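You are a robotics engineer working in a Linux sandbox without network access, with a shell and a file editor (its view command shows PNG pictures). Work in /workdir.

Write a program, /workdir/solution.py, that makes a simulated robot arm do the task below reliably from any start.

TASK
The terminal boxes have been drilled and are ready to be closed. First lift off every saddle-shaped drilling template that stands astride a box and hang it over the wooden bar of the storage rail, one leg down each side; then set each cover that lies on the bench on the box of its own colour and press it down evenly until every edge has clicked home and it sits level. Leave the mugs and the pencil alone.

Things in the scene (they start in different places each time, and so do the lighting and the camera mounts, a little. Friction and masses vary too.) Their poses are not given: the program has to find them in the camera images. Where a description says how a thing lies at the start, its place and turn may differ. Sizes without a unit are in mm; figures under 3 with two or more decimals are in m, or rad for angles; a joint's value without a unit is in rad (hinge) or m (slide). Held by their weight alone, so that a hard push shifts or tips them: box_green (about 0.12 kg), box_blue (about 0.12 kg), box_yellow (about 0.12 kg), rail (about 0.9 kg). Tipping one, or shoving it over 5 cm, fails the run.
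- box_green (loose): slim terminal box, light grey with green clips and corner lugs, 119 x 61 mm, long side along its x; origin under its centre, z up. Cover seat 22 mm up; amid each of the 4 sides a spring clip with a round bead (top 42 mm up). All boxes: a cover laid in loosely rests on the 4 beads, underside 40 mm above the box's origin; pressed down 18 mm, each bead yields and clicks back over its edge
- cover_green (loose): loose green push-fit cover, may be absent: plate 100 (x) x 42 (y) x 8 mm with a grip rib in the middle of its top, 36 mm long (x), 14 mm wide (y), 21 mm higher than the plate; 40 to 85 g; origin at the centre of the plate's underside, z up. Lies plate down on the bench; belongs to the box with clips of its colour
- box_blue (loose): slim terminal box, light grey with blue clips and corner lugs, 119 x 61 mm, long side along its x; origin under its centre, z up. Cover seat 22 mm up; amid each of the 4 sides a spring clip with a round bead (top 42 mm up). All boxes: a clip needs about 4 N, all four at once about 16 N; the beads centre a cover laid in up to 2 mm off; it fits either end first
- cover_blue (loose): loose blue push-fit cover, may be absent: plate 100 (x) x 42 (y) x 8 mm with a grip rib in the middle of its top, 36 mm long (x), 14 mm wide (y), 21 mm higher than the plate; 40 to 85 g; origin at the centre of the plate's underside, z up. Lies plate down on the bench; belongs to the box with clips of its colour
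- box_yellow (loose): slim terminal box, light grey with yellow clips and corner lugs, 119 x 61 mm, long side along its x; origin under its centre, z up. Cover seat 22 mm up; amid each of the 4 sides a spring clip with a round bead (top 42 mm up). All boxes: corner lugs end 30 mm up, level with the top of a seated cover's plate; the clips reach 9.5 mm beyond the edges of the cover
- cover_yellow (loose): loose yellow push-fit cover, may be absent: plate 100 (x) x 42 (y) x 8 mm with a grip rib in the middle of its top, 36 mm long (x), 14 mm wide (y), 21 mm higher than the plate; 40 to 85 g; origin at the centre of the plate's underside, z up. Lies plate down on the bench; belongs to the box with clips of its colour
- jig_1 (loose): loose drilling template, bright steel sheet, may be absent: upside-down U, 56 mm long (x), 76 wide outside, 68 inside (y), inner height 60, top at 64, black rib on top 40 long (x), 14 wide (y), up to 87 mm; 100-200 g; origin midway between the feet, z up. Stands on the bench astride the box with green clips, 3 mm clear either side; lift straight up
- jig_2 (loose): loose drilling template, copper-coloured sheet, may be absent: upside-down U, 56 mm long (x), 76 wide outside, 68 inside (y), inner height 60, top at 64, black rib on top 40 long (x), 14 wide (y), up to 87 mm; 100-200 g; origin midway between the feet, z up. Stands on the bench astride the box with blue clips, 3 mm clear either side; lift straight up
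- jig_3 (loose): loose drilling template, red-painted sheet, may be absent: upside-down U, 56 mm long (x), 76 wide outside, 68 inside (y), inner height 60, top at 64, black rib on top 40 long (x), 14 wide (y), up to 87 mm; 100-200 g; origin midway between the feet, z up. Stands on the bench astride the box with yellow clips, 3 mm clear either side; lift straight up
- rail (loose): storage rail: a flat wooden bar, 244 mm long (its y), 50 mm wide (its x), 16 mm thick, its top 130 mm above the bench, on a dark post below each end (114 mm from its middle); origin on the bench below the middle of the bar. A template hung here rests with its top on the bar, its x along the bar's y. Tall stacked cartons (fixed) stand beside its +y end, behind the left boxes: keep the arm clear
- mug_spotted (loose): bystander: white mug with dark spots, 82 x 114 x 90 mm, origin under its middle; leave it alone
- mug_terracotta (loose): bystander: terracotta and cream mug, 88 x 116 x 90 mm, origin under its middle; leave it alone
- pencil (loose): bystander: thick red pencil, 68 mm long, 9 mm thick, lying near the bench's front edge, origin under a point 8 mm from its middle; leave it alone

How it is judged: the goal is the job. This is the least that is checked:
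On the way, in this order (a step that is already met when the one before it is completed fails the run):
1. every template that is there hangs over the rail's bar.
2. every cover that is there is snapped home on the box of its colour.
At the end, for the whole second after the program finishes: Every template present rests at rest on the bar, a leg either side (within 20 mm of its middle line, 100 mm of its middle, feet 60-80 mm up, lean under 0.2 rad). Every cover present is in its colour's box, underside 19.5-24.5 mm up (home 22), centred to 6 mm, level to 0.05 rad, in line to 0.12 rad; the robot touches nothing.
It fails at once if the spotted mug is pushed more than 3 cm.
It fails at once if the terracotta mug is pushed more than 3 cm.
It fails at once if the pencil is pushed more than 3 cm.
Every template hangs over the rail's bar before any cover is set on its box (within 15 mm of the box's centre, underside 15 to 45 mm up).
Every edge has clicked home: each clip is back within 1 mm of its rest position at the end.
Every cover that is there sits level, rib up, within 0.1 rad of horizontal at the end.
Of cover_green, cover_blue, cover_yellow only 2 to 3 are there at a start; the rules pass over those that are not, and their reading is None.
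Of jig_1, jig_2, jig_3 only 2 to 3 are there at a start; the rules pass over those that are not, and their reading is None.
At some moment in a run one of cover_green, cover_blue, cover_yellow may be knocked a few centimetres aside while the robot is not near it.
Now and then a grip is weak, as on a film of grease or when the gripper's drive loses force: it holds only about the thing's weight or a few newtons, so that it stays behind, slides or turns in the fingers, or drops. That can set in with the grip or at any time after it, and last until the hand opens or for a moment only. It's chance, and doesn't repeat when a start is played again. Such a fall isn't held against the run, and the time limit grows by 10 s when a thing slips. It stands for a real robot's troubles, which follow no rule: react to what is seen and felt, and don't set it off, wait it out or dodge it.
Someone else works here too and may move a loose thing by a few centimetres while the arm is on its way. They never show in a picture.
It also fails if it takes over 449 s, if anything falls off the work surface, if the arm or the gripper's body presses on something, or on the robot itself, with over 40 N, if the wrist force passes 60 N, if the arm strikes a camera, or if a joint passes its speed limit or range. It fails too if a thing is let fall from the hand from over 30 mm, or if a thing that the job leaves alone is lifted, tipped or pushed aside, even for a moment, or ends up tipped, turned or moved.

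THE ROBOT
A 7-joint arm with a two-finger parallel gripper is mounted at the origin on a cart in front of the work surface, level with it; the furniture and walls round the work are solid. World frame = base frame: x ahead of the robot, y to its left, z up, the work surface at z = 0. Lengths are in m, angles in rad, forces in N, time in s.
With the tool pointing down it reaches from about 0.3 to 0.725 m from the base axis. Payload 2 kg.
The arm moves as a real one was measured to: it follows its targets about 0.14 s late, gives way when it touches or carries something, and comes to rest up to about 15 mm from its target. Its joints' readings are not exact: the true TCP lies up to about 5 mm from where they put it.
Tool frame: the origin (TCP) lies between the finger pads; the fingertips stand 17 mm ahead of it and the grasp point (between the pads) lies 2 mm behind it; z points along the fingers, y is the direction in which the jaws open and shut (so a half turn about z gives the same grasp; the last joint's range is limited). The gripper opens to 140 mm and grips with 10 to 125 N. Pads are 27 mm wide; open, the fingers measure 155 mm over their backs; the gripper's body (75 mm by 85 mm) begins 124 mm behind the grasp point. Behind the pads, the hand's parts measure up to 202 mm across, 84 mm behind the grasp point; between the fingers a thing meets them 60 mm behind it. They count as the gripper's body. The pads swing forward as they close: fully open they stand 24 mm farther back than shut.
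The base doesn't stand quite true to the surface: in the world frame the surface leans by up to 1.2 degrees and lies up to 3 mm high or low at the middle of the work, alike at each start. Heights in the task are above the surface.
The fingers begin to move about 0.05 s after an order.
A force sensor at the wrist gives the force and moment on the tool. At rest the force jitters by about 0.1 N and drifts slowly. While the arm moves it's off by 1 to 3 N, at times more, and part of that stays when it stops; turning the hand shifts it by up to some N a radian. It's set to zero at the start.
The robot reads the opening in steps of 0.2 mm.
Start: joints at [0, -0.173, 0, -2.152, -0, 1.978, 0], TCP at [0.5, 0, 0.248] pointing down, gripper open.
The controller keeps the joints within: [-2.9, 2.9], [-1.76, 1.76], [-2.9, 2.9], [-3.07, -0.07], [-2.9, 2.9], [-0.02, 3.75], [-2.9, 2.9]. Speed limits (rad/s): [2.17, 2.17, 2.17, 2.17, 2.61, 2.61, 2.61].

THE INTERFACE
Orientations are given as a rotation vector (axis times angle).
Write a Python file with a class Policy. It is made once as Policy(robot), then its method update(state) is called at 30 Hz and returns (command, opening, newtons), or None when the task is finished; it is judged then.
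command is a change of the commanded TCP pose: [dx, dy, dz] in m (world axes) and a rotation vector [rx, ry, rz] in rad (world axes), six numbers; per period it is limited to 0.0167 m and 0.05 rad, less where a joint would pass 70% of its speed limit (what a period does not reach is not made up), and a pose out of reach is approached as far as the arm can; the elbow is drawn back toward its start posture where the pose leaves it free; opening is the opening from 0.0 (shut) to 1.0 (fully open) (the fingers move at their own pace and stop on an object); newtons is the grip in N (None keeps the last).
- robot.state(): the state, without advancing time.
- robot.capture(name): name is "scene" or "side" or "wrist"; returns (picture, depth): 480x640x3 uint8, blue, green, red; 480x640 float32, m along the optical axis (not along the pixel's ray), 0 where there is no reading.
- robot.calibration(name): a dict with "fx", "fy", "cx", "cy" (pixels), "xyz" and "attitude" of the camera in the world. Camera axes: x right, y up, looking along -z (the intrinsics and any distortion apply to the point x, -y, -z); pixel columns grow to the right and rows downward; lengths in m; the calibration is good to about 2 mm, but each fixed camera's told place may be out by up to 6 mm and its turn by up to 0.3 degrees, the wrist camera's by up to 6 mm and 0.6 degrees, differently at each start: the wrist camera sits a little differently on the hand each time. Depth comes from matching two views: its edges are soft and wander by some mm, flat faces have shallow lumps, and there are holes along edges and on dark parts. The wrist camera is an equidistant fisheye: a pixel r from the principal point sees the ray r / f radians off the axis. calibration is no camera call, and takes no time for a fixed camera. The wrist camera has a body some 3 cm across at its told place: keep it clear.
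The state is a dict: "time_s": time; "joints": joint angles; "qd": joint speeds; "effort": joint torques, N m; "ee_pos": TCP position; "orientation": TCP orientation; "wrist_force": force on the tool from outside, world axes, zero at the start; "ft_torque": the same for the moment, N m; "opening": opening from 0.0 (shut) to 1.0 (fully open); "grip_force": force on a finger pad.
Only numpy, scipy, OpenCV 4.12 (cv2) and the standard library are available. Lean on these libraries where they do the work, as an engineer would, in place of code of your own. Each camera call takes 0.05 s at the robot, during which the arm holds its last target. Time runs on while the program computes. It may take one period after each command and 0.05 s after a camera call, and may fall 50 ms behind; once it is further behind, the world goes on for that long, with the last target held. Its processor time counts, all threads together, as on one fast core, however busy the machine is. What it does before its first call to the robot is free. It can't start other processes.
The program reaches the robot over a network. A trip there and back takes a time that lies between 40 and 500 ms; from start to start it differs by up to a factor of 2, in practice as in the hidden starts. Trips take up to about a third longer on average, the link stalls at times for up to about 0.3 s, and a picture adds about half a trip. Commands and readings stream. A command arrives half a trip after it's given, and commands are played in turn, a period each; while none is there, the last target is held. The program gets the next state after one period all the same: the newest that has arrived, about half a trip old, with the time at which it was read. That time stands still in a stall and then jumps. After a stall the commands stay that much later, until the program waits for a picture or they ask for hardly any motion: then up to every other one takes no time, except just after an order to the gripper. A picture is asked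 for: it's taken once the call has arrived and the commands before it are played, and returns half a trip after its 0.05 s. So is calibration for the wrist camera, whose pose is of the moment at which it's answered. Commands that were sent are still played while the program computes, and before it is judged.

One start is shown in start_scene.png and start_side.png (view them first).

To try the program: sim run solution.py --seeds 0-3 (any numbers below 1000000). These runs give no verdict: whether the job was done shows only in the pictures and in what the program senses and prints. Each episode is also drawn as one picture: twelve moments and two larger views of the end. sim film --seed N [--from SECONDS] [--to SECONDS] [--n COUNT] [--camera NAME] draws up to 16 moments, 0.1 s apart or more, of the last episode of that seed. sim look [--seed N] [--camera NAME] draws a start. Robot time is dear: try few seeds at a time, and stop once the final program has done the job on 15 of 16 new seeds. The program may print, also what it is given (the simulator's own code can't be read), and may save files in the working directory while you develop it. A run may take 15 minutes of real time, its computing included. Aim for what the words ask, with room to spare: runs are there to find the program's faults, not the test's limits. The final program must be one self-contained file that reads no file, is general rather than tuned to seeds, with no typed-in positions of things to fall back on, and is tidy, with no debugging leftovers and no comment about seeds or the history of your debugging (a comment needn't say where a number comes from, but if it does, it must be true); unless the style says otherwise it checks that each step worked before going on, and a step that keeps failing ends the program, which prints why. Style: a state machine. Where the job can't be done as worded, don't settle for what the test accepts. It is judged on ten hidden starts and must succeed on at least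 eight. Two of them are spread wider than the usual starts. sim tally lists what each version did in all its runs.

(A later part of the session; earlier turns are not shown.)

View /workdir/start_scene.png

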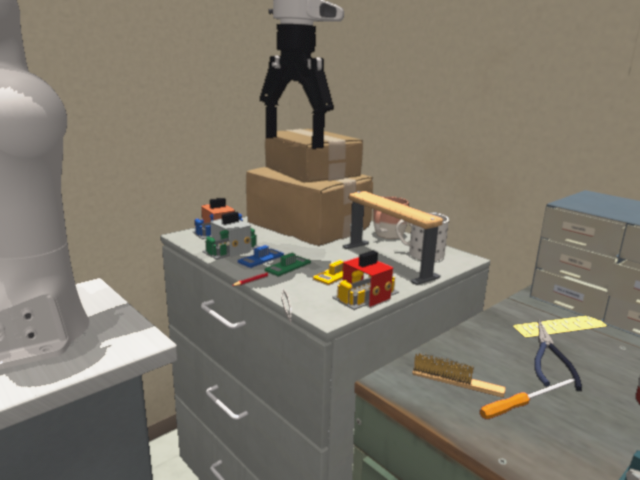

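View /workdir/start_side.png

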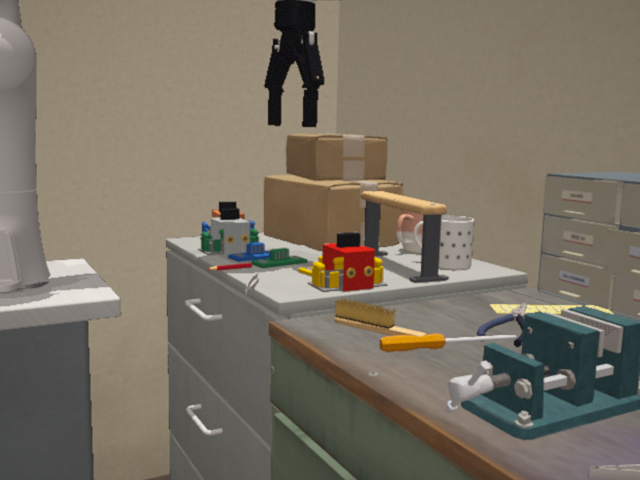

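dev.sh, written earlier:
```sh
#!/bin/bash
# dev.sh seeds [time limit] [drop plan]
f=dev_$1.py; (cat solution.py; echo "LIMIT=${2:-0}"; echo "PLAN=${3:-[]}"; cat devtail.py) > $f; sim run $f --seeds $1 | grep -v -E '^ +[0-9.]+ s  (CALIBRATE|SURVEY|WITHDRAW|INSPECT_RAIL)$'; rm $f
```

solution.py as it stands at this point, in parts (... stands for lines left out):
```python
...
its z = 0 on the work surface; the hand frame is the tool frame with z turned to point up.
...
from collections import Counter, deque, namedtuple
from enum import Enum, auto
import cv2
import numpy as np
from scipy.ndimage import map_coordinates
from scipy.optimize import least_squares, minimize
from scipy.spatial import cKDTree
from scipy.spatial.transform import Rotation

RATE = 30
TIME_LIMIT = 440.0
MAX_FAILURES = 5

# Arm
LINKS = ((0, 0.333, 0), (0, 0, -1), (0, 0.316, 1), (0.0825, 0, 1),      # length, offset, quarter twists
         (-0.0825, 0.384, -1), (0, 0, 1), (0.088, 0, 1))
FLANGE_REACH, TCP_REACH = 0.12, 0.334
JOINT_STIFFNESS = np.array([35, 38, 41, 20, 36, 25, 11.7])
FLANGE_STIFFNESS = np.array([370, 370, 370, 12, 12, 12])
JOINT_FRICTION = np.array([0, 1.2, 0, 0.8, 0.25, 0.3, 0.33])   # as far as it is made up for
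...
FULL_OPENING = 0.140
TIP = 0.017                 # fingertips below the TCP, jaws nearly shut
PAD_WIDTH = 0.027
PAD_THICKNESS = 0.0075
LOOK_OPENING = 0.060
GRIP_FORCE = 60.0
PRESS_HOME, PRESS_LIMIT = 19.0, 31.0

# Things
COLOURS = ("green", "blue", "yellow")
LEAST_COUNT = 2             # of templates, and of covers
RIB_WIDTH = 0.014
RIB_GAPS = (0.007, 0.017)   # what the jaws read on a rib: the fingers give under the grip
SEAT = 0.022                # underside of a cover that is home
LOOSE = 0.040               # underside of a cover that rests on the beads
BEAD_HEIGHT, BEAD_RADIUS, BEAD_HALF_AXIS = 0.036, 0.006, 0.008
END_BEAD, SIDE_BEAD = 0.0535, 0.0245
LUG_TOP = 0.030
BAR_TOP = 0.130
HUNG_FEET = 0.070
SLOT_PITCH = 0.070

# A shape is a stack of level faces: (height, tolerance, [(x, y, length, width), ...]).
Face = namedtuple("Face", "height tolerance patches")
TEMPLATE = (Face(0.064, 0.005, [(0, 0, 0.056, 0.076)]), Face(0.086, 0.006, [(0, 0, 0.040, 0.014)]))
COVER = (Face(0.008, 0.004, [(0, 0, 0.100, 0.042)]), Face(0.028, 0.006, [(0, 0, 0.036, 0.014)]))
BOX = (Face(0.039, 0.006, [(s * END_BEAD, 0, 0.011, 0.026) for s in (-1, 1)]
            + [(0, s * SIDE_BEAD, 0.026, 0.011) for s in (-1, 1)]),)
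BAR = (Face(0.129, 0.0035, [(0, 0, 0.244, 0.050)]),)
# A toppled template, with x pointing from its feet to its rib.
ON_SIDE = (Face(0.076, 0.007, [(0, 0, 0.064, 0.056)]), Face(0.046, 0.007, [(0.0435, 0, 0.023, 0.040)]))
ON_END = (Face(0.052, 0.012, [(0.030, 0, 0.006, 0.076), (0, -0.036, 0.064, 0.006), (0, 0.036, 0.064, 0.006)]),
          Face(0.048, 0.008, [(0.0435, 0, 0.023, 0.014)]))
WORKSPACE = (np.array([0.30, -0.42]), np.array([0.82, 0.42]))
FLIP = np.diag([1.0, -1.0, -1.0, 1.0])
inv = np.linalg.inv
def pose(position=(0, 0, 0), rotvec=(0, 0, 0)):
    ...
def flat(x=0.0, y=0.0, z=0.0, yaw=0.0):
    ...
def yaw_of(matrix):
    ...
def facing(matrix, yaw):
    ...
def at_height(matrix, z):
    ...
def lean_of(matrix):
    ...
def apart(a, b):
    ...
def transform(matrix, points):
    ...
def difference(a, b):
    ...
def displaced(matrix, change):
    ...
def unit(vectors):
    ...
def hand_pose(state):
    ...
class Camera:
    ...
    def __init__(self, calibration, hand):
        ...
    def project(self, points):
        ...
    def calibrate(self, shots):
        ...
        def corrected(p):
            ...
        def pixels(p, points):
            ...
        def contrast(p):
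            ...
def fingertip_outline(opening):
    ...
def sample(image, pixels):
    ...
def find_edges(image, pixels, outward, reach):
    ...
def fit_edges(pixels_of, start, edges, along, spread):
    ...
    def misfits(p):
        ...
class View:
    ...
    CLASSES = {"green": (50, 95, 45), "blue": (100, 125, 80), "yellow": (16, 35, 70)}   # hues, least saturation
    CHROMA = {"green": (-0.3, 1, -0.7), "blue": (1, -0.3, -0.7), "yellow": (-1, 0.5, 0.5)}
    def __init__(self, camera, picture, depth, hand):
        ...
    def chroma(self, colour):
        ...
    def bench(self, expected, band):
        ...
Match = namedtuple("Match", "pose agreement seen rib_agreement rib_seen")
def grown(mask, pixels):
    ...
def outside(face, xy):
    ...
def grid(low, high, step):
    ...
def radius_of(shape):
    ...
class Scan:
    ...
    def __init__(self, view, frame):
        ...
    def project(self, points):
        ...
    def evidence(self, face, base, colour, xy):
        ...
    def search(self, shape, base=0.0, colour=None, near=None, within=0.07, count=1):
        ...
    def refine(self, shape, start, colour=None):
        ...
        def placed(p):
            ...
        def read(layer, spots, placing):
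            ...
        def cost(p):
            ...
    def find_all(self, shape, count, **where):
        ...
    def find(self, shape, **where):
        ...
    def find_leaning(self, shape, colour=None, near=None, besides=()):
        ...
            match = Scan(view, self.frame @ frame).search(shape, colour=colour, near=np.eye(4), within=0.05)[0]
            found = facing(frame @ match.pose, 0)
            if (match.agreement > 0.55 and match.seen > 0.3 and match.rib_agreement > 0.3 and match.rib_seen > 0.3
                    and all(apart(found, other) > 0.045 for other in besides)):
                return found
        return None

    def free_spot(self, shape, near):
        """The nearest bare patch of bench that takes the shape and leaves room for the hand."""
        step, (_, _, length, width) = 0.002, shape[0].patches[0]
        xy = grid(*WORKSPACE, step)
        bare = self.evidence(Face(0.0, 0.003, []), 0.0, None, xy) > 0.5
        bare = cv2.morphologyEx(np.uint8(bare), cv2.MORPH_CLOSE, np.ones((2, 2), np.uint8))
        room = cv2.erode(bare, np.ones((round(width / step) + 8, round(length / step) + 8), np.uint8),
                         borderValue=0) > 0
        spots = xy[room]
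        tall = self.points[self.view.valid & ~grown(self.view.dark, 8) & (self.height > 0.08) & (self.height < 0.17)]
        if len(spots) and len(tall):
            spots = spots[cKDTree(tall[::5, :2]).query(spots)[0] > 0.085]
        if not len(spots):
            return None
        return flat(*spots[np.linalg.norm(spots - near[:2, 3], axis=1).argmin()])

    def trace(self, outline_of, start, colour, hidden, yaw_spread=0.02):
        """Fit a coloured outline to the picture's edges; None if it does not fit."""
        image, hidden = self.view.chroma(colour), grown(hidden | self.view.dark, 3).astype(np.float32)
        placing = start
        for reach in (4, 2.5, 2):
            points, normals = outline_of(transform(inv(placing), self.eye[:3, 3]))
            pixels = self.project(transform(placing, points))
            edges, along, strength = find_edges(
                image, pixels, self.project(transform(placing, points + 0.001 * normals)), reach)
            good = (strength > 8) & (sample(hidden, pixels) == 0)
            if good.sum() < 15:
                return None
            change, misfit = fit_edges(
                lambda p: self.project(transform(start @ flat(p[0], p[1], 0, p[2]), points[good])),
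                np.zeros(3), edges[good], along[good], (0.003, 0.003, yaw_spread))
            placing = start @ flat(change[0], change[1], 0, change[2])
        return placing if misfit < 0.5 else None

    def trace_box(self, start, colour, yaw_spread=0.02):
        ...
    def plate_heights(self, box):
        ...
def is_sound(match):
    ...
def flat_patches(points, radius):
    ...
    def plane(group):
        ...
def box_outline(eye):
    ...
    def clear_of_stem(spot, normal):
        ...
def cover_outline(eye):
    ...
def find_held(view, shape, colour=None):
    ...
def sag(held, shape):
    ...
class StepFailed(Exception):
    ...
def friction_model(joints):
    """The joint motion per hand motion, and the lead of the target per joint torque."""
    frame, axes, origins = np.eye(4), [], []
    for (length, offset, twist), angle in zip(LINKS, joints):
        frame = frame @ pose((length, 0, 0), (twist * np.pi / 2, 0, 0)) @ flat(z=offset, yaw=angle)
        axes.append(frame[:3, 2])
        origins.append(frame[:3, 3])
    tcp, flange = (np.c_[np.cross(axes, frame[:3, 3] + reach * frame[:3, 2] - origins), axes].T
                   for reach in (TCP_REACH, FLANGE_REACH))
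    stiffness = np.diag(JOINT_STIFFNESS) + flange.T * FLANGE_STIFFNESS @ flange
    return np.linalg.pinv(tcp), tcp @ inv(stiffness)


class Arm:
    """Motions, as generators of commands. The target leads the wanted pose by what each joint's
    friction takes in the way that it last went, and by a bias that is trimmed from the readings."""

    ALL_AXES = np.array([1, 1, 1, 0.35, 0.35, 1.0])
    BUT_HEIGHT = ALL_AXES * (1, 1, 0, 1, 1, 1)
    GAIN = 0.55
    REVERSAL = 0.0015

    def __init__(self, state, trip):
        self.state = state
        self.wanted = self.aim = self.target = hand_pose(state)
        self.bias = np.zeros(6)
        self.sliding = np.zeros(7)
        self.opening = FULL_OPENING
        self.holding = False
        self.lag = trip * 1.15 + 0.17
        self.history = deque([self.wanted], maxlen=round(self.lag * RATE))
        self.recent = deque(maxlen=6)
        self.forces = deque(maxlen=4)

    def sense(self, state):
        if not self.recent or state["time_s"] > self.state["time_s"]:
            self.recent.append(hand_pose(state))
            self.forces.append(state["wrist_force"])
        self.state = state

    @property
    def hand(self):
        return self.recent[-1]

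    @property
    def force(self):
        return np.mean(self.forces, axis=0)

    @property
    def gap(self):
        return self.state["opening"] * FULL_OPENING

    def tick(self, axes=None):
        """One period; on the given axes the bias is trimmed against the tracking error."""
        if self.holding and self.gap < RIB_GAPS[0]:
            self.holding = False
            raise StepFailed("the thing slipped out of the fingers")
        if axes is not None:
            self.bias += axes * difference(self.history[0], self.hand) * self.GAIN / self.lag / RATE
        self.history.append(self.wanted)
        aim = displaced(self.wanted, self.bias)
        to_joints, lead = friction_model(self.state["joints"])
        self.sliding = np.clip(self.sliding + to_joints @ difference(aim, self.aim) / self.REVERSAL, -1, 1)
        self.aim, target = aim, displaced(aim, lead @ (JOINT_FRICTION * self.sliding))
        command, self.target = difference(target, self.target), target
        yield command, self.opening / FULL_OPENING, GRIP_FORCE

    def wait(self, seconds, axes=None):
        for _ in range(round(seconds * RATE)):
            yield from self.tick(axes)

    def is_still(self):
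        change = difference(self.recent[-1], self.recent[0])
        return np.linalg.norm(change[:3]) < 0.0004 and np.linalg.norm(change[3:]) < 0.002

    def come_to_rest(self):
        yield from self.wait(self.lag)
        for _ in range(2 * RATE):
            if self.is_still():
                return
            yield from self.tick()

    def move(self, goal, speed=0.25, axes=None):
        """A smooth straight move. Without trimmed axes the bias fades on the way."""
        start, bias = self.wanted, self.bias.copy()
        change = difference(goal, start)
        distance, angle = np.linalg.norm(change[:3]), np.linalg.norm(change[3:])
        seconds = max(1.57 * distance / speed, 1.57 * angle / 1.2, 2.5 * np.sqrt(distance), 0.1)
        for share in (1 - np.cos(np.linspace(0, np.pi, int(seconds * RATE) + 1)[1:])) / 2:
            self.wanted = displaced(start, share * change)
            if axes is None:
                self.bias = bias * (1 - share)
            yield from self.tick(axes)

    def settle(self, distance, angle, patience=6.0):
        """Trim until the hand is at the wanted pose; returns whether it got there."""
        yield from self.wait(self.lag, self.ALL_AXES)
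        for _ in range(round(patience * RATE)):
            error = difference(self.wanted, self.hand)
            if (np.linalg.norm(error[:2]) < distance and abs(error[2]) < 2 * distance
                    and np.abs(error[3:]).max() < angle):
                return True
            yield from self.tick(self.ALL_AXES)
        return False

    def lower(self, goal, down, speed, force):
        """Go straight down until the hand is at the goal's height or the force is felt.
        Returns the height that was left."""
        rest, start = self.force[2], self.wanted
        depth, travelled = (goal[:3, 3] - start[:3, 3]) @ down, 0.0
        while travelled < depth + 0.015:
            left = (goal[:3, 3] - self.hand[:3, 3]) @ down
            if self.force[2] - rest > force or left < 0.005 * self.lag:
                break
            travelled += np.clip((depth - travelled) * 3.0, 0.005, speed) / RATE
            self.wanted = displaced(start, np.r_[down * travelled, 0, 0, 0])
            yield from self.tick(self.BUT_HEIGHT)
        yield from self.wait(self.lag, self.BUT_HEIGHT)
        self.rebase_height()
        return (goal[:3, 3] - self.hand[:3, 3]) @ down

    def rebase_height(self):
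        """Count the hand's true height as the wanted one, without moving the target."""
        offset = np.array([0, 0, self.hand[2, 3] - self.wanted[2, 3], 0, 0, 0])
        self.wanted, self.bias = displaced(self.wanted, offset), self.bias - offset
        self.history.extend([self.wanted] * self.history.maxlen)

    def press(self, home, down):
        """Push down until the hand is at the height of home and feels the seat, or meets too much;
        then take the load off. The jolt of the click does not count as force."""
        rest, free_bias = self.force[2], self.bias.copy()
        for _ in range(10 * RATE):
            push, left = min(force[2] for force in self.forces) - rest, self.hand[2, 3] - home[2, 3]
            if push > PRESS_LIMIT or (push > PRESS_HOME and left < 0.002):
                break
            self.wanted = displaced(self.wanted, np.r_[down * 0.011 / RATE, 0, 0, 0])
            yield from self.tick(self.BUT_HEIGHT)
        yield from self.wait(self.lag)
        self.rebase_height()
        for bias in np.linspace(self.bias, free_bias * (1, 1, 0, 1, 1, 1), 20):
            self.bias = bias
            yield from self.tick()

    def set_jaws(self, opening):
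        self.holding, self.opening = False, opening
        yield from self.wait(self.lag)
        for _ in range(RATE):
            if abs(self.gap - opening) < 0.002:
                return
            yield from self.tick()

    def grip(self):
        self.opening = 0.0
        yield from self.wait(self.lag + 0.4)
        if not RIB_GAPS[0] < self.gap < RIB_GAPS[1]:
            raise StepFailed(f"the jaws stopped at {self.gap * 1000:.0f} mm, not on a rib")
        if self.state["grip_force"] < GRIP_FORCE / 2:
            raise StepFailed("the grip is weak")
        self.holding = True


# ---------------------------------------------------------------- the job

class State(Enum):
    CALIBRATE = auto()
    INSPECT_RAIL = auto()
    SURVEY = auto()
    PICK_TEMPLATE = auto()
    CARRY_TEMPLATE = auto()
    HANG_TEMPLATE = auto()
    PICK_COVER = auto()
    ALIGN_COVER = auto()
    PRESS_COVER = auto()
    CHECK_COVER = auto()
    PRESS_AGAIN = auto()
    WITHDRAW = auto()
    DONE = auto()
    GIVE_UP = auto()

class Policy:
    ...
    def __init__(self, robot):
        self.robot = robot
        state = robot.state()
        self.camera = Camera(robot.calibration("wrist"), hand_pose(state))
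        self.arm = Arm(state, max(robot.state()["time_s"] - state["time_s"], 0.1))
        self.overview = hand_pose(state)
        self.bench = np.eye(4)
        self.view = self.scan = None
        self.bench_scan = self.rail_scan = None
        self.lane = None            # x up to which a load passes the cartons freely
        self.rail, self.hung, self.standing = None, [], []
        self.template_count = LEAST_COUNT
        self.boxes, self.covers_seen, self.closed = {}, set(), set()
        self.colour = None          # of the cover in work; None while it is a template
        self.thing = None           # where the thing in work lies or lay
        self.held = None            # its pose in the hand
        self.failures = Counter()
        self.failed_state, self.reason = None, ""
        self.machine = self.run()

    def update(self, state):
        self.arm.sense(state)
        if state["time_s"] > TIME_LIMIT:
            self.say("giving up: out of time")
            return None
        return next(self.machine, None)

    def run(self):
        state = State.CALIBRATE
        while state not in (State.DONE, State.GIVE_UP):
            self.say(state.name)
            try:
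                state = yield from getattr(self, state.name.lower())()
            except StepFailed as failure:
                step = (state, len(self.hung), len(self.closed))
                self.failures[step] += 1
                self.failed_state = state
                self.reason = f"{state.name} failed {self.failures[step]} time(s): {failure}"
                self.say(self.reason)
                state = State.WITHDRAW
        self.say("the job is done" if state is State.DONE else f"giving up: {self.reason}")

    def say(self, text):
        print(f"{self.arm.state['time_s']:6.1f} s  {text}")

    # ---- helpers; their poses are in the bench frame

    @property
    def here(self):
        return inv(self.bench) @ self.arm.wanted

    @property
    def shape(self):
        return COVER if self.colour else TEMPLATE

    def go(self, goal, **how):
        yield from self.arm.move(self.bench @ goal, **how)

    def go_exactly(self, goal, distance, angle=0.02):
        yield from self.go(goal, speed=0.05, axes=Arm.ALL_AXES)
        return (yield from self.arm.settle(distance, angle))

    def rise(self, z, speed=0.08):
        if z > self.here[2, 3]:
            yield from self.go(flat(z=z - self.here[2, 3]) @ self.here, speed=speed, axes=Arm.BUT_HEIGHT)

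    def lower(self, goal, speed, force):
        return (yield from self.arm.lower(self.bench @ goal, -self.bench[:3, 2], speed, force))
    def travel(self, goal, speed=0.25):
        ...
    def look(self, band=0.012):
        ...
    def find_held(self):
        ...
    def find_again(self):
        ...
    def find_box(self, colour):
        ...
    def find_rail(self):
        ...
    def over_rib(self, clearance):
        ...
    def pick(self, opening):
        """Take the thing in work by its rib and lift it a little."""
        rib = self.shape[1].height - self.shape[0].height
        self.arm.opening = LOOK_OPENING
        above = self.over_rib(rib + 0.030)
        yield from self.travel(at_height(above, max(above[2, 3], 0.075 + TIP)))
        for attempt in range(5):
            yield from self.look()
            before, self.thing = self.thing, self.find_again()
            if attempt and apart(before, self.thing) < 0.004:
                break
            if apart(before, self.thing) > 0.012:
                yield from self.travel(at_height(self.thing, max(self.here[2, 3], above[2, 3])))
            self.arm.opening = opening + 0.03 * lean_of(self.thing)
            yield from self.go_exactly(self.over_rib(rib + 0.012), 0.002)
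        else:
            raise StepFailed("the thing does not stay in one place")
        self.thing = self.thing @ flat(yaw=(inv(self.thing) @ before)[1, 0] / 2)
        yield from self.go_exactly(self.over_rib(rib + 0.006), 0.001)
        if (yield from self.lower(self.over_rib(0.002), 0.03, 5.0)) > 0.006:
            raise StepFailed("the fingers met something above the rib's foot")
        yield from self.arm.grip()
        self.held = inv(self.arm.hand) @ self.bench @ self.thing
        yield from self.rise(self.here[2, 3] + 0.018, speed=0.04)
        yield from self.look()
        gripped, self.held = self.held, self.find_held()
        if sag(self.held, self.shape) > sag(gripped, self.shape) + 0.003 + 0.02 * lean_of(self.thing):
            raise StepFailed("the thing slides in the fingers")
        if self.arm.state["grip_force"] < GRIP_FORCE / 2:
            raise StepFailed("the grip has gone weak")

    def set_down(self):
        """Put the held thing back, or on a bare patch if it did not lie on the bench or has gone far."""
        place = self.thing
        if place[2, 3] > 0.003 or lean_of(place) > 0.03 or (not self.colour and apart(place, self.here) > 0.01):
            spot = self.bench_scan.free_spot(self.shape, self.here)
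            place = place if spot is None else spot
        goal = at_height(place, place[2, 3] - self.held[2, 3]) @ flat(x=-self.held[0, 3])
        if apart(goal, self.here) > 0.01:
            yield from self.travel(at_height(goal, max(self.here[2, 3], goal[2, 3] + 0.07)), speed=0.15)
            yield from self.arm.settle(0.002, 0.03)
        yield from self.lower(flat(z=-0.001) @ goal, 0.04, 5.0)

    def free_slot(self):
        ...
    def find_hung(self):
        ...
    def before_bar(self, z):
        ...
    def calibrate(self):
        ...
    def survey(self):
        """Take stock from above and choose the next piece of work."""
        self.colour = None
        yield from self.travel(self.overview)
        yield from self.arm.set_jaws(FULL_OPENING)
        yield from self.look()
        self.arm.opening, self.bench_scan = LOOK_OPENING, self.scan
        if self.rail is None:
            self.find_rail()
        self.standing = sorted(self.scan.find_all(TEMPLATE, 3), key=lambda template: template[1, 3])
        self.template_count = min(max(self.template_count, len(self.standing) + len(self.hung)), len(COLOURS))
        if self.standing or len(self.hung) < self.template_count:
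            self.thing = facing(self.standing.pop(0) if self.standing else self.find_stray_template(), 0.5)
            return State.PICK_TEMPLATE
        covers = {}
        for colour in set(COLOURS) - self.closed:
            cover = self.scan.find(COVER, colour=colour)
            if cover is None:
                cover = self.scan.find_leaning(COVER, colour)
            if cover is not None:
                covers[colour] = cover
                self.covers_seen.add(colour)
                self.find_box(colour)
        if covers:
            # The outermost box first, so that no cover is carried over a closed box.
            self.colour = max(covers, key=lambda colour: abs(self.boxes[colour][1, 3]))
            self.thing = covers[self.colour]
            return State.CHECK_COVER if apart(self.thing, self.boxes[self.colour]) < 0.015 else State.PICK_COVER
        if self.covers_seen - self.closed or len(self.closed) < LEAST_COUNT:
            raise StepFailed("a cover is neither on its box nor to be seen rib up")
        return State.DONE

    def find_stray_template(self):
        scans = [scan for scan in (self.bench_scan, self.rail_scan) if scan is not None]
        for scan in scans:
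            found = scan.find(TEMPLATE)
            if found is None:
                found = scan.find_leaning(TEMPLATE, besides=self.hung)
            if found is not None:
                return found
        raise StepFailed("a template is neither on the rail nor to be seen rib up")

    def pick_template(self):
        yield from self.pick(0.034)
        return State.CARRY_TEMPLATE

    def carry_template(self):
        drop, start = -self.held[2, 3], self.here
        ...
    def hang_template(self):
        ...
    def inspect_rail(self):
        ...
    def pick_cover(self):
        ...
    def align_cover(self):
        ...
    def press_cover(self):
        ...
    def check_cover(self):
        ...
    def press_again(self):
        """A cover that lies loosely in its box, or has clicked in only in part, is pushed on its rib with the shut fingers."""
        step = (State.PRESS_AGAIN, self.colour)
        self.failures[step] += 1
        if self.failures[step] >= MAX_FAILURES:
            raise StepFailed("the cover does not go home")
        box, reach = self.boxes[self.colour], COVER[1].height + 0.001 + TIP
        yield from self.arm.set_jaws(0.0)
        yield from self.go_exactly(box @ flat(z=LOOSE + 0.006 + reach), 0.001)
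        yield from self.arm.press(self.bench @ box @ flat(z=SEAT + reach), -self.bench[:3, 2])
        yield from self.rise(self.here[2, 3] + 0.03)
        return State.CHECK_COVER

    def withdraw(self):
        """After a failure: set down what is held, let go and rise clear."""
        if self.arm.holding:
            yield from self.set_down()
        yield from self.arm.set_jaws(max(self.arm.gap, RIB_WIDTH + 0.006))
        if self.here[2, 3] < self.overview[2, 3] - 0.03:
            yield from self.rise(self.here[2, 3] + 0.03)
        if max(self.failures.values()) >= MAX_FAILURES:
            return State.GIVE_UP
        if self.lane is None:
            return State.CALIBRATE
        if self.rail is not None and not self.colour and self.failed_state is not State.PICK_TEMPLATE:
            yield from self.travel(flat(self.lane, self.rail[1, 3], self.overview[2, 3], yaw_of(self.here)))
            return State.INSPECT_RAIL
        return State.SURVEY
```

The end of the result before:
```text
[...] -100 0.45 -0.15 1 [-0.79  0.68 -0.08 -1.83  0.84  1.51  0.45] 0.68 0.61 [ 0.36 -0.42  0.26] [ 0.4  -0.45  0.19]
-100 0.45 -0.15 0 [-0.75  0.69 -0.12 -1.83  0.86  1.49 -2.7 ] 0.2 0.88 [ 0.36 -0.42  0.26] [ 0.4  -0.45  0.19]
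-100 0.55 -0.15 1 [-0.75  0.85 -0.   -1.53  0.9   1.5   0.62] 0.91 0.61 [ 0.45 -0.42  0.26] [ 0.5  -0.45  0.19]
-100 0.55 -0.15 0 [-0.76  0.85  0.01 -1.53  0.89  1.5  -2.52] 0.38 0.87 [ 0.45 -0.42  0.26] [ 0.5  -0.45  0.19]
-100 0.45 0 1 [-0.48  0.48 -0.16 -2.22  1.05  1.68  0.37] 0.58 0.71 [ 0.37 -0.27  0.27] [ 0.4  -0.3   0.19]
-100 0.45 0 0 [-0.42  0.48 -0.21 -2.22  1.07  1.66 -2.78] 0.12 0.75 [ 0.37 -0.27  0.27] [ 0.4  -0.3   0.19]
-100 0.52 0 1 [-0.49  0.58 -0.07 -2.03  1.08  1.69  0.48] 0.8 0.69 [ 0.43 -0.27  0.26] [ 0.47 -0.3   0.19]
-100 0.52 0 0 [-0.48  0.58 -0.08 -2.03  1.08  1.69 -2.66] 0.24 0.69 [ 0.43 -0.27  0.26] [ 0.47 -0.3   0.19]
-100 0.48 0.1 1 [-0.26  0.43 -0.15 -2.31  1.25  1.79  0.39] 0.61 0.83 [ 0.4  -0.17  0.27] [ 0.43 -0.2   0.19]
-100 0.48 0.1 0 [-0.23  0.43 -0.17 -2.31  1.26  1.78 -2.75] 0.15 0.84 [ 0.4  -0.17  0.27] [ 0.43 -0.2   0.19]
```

```bash
cd /workdir; python3 - <<'E'
s=open('solution.py').read()
def rep(a,b):
    global s
    assert s.count(a)==1,a
    s=s.replace(a,b)
a=s.index("    def free_spot(");b=s.index("    def trace(")
s=s[:a]+'''    def find_toppled(self, shape, near=None):
        for match in self.search(shape, near=near, count=2):
            if is_sound(match) and match.agreement > 0.55 and match.seen > 0.45:
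                return match.pose
        return None

    def free_spot(self, size, near, vacated=None):
        """The barest patch of bench for a footprint, not far off and with room for the hand."""
        step = np.array(size) / 40
        xy = grid(WORKSPACE[0] / step, WORKSPACE[1] / step, 1) * step
        bare = self.evidence(Face(0.0, 0.003, []), 0.0, None, xy) > 0.5
        if vacated is not None:
            bare |= np.linalg.norm(xy - vacated[:2, 3], axis=2) < 0.052
        bare = cv2.morphologyEx(np.uint8(bare), cv2.MORPH_CLOSE, np.ones((3, 3), np.uint8))
        room = cv2.distanceTransform(bare, cv2.DIST_C, 3) / 20
        score = np.minimum(room, 1.3) - np.linalg.norm(xy - near[:2, 3], axis=2)
        tall = self.points[self.view.valid & ~grown(self.view.dark, 8) & (self.height > 0.10) & (self.height < 0.17)]
        if len(tall):
            score[cKDTree(tall[::5, :2]).query(xy, distance_upper_bound=0.1)[0] < 0.1] = -np.inf
        return flat(*xy[np.unravel_index(score.argmax(), score.shape)])

'''+s[b:]
rep('''            spot = self.bench_scan.free_spot(self.shape, self.here)
            place = place if spot is None else spot
''','''            place = self.bench_scan.free_spot(self.shape[0].patches[0][2:], self.here)
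''')
rep('''RIB_GAPS = (0.007, 0.017)   # what the jaws read on a rib: the fingers give under the grip
''','')
rep("self.gap < RIB_GAPS[0]","self.gap < RIB_WIDTH / 2")
rep('''    def grip(self):''','''    def grip(self, width):''')
rep('''        if not RIB_GAPS[0] < self.gap < RIB_GAPS[1]:
            raise StepFailed(f"the jaws stopped at {self.gap * 1000:.0f} mm, not on a rib")''','''        if abs(self.gap - width) > 0.007:
            raise StepFailed(f"the jaws stopped at {self.gap * 1000:.0f} mm instead of {width * 1000:.0f} mm")''')
rep("self.arm.grip()","self.arm.grip(RIB_WIDTH)")
rep('''    def go(self, goal, **how):
        yield from self.arm.move(self.bench @ goal, **how)
''','''    def go(self, goal, **how):
        """A straight move. A long turn is split, so that it cannot take the way round the back."""
        here = self.here
        if abs(yaw_of(goal) - yaw_of(here)) > 2.6:
            midway = flat(*(here + goal)[:3, 3] / 2, (yaw_of(here) + yaw_of(goal)) / 2)
            yield from self.arm.move(self.bench @ midway, **how)
        yield from self.arm.move(self.bench @ goal, **how)
''')
rep("def move(self, goal, speed=0.25, axes=None):","def move(self, goal, speed=0.25, turn_speed=1.2, axes=None):")
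rep("1.57 * angle / 1.2","1.57 * angle / turn_speed")
rep("    PICK_COVER = auto()\n","    RIGHT_TEMPLATE = auto()\n    PICK_COVER = auto()\n")
rep('''        if self.standing or len(self.hung) < self.template_count:
            self.thing = facing(self.standing.pop(0) if self.standing else self.find_stray_template(), 0.5)
            return State.PICK_TEMPLATE
''','''        if self.standing:
            self.thing = facing(self.standing.pop(0), 0.5)
            return State.PICK_TEMPLATE
        if len(self.hung) < self.template_count:
            return State.SEEK_TEMPLATE
''')
rep("    PICK_TEMPLATE = auto()\n","    SEEK_TEMPLATE = auto()\n    PICK_TEMPLATE = auto()\n")
a=s.index("    def find_stray_template(");b=s.index("    def pick_template(")
s=s[:a]+'''    def seek_template(self):
        """Look for a template that has fallen, in the last pictures of the bench and of the rail."""
        yield from self.arm.tick()
        for scan in filter(None, (self.bench_scan, self.rail_scan)):
            found = scan.find_leaning(TEMPLATE, besides=self.hung)
            if found is not None:
                self.thing = facing(found, 0.5)
                return State.PICK_TEMPLATE
            for shape in (ON_SIDE, ON_END):
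                found = scan.find_toppled(shape)
                if found is not None:
                    self.thing, self.lying = found, shape
                    return State.RIGHT_TEMPLATE
        raise StepFailed("a template is not on the rail, and not to be seen in a way that it can be gripped")

    def right_template(self):
        """Grip a toppled template from above, lean the hand over until it nearly stands, and let it
        rock on to its feet. The camera has to be on the rib's side, which ends up on top; where the
        wrist does not turn that far, the template is only turned round for the next try."""
        height, width = (0.076, 0.056) if self.lying is ON_SIDE else (0.056, 0.076)
        grasp = flat(0.018, 0, max(height - 0.022, BEAD_HEIGHT + BEAD_RADIUS + 0.002) + TIP, np.pi)
        bearing = np.arctan2(self.thing[1, 3], self.thing[0, 3])
        in_reach = abs(yaw_of(self.thing @ grasp) - bearing) < 2.6
        if not in_reach:
            grasp = grasp @ flat(yaw=np.pi)
        yield from self.go(flat(*self.here[:3, 3], yaw_of(self.thing @ grasp)))
        self.arm.opening = width + 0.020
        yield from self.travel(at_height(self.thing @ grasp, 0.14))
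        yield from self.look()
        found = self.scan.find_toppled(self.lying, near=self.thing)
        if found is None or (inv(self.thing) @ found)[0, 0] < 0.95:
            raise StepFailed("the toppled template is no longer seen")
        yield from self.go_exactly(found @ flat(z=0.032) @ grasp, 0.002)
        if (yield from self.lower(found @ grasp, 0.03, 5.0)) > 0.005:
            raise StepFailed("the fingers met something beside the toppled template")
        yield from self.arm.grip(width)
        yield from self.rise(self.here[2, 3] + 0.06)
        spot = self.bench_scan.free_spot((0.085, 0.085), found, vacated=found)
        if in_reach:
            spot = spot @ flat(yaw=RIGHTING_YAW)
            upright = pose((-0.032, 0, height / 2), (0, np.pi / 2, 0))
            goal = spot @ pose((0, 0, height / 2 * np.sin(ROCK)), (0, ROCK, 0)) @ inv(upright) @ grasp
        else:
            goal = spot @ flat(yaw=np.pi / 2) @ grasp
        clear = at_height(goal, 0.16)
        yield from self.go(clear)
        yield from self.go(flat(z=0.055) @ goal, turn_speed=0.6)
        yield from self.arm.settle(0.003, 0.03)
        yield from self.lower(flat(z=-0.003) @ goal, 0.03, 5.0)
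        yield from self.arm.set_jaws(width + 0.020)
        yield from self.rise(clear[2, 3])
        yield from self.go(clear, turn_speed=0.6)
        self.rail_scan = None
        return State.SURVEY

'''+s[b:]
rep('''SLOT_PITCH = 0.070
''','''SLOT_PITCH = 0.070
ROCK = 0.36                 # lean from which a template rocks back on to its feet
RIGHTING_YAW = 1.13         # the hand leans away from this direction, clear of cartons and rail
''')
rep('''        self.held = None            # its pose in the hand
''','''        self.held = None            # its pose in the hand
        self.lying = None           # its shape, if it is a toppled template
''')
rep('''            try:
                state = yield from getattr(self, state.name.lower())()
            except StepFailed as failure:
                step = (state, len(self.hung), len(self.closed))
                self.failures[step] += 1
                self.failed_state = state
                self.reason = f"{state.name} failed {self.failures[step]} time(s): {failure}"
                self.say(self.reason)
''','''            try:
                self.count_try(state)
                state = yield from getattr(self, state.name.lower())()
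            except StepFailed as failure:
                self.failed_state, self.reason = state, f"{state.name} failed: {failure}"
                self.say(self.reason)
''')
rep("                self.count_try(state)\n","")
rep('''            self.say(state.name)
''','''            step = (state, len(self.hung), len(self.closed))
            self.tries[step] += 1
            if self.tries[step] > MAX_TRIES and state not in (State.SURVEY, State.INSPECT_RAIL, State.WITHDRAW):
                break
            self.say(state.name)
''')
a=s.index("    def run(self):");b=s.index("    def say(")
s=s[:a]+'''    def run(self):
        """The state machine. It ends when the job is done, or when a step is tried or fails too often
        without anything more getting hung or closed."""
        state, tries, failures, reason = State.CALIBRATE, Counter(), Counter(), "it has no effect"
        while state is not State.DONE:
            step = (state, len(self.hung), len(self.closed))
            tries[step] += state not in (State.SURVEY, State.INSPECT_RAIL, State.WITHDRAW)
            if not self.arm.holding and (tries[step] > MAX_TRIES or failures[step] >= MAX_FAILURES):
                self.say(f"giving up at {state.name}: {reason}")
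                return
            self.say(state.name)
            try:
                state = yield from getattr(self, state.name.lower())()
            except StepFailed as failure:
                failures[step] += 1
                reason = str(failure)
                self.say(f"{state.name} failed: {reason}")
                self.failed_state, state = state, State.WITHDRAW
        self.say("the job is done")

'''+s[b:]
rep("MAX_FAILURES = 5\n","MAX_FAILURES, MAX_TRIES = 5, 8\n")
rep("    GIVE_UP = auto()\n","")
rep('''        self.failures = Counter()
        self.failed_state, self.reason = None, ""
''','''        self.failed_state = None
''')
rep('''        step = (State.PRESS_AGAIN, self.colour)
        self.failures[step] += 1
        if self.failures[step] >= MAX_FAILURES:
            raise StepFailed("the cover does not go home")
''','')
rep('''        if max(self.failures.values()) >= MAX_FAILURES:
            return State.GIVE_UP
''','')
rep('''            yield from self.travel(flat(self.lane, self.rail[1, 3], self.overview[2, 3], yaw_of(self.here)))
''','''            yield from self.travel(at_height(self.here, self.overview[2, 3]))
''')
open('solution.py','w').write(s)
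E
./dev.sh 5 0 "[('CARRY_TEMPLATE',2.0),('ALIGN_COVER',1.6),('ALIGN_COVER',6.)]" > o5.txt & ./dev.sh 6 0 "[('CARRY_TEMPLATE',2.0),('CARRY_TEMPLATE',2.0),('ALIGN_COVER',3.0),('ALIGN_COVER',4.6)]" > o6.txt; wait; cat o5.txt o6.txt
```

```text
seed 5: ran (181.7 s, 9.79 s of it while the program computed)
  peaks (forces smoothed over 0.04 s; joint_speed as a share of its limit): {'wrist_N': 11.07, 'joint_speed': 0.48}; upsets: ['cover_yellow knocked at 61.8 s']
  printed:
       4.1 s  PICK_TEMPLATE
      14.4 s  CARRY_TEMPLATE
       INJECT drop CARRY_TEMPLATE 2.0 [482. -92. 134.]
      17.1 s  CARRY_TEMPLATE failed: the thing slipped out of the fingers
      20.5 s  0 of 3 templates hang on the bar
      25.1 s  PICK_TEMPLATE
      34.7 s  CARRY_TEMPLATE
      39.7 s  HANG_TEMPLATE
      51.5 s  1 of 3 templates hang on the bar
      55.8 s  PICK_TEMPLATE
      66.1 s  CARRY_TEMPLATE
      71.6 s  HANG_TEMPLATE
      84.0 s  2 of 3 templates hang on the bar
      88.6 s  SEEK_TEMPLATE
      89.0 s  RIGHT_TEMPLATE
     112.2 s  SEEK_TEMPLATE
     112.6 s  RIGHT_TEMPLATE
     145.5 s  PICK_TEMPLATE
     155.8 s  CARRY_TEMPLATE
     157.9 s  HANG_TEMPLATE
     170.3 s  INSPECT_RAIL failed: the rail is not seen
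     172.5 s  INSPECT_RAIL failed: the rail is not seen
     174.7 s  INSPECT_RAIL failed: the rail is not seen
     177.0 s  INSPECT_RAIL failed: the rail is not seen
     179.2 s  INSPECT_RAIL failed: the rail is not seen
     180.2 s  giving up at INSPECT_RAIL: the rail is not seen
    LOG data/r_398759.pkl
seed 5 drawn, picture: /workdir/pics/film_17_5.png
1 run
seed 6: ran (271.23 s, 17.75 s of it while the program computed)
  peaks (forces smoothed over 0.04 s; joint_speed as a share of its limit): {'wrist_N': 22.51, 'joint_speed': 0.55}; upsets: ['cover_green knocked at 21.8 s']
  printed:
       4.4 s  PICK_TEMPLATE
      15.2 s  CARRY_TEMPLATE
       INJECT drop CARRY_TEMPLATE 2.0 [ 487. -153.  132.]
      18.0 s  CARRY_TEMPLATE failed: the thing slipped out of the fingers
      22.6 s  0 of 3 templates hang on the bar
      27.6 s  PICK_TEMPLATE
      37.6 s  CARRY_TEMPLATE
       INJECT drop CARRY_TEMPLATE 2.0 [ 488. -121.  144.]
      40.3 s  CARRY_TEMPLATE failed: the thing slipped out of the fingers
      43.5 s  0 of 3 templates hang on the bar
      48.5 s  PICK_TEMPLATE
      58.6 s  CARRY_TEMPLATE
      61.3 s  HANG_TEMPLATE
      73.5 s  1 of 3 templates hang on the bar
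      78.6 s  PICK_TEMPLATE
      88.6 s  CARRY_TEMPLATE
      93.3 s  HANG_TEMPLATE
     106.0 s  2 of 3 templates hang on the bar
     111.2 s  PICK_TEMPLATE
     122.0 s  CARRY_TEMPLATE
     127.4 s  HANG_TEMPLATE
     141.1 s  3 of 3 templates hang on the bar
     146.2 s  PICK_COVER
     157.2 s  ALIGN_COVER
       INJECT drop ALIGN_COVER 3.0 [436. 175.  81.]
     160.8 s  ALIGN_COVER failed: the thing slipped out of the fingers
     165.9 s  PICK_COVER
     177.4 s  PICK_COVER failed: the thing slides in the fingers
     181.8 s  PICK_COVER
     192.5 s  ALIGN_COVER
       INJECT drop ALIGN_COVER 4.6 [ 506. -216.   72.]
     202.2 s  align slid [  2.    0.2  -7.7  -0.1 -47.    4. ] [-0.9  0.7  0.   0.   0.  -1.1]
     208.5 s  align slid [ 0.6  0.5 -0.1 -0.8  3.7 18.5] [ 0.3  0.2  0.   0.   0.  -0.5]
     210.2 s  PRESS_COVER
     218.1 s  CHECK_COVER
     219.6 s  the blue cover's underside is [22.7 22.5 22.4 22.4] mm up
     223.6 s  SURVEY failed: a cover is neither on its box nor to be seen rib up
     228.3 s  3 of 3 templates hang on the bar
     233.4 s  SURVEY failed: a cover is neither on its box nor to be seen rib up
     237.9 s  3 of 3 templates hang on the bar
     242.7 s  SURVEY failed: a cover is neither on its box nor to be seen rib up
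     247.4 s  3 of 3 templates hang on the bar
     252.5 s  SURVEY failed: a cover is neither on its box nor to be seen rib up
     257.2 s  3 of 3 templates hang on the bar
     262.3 s  SURVEY failed: a cover is neither on its box nor to be seen rib up
     267.0 s  3 of 3 templates hang on the bar
     269.5 s  giving up at SURVEY: a cover is neither on its box nor to be seen rib up
    LOG data/r_844182.pkl
seed 6 drawn, picture: /workdir/pics/film_18_6.png
1 run
```

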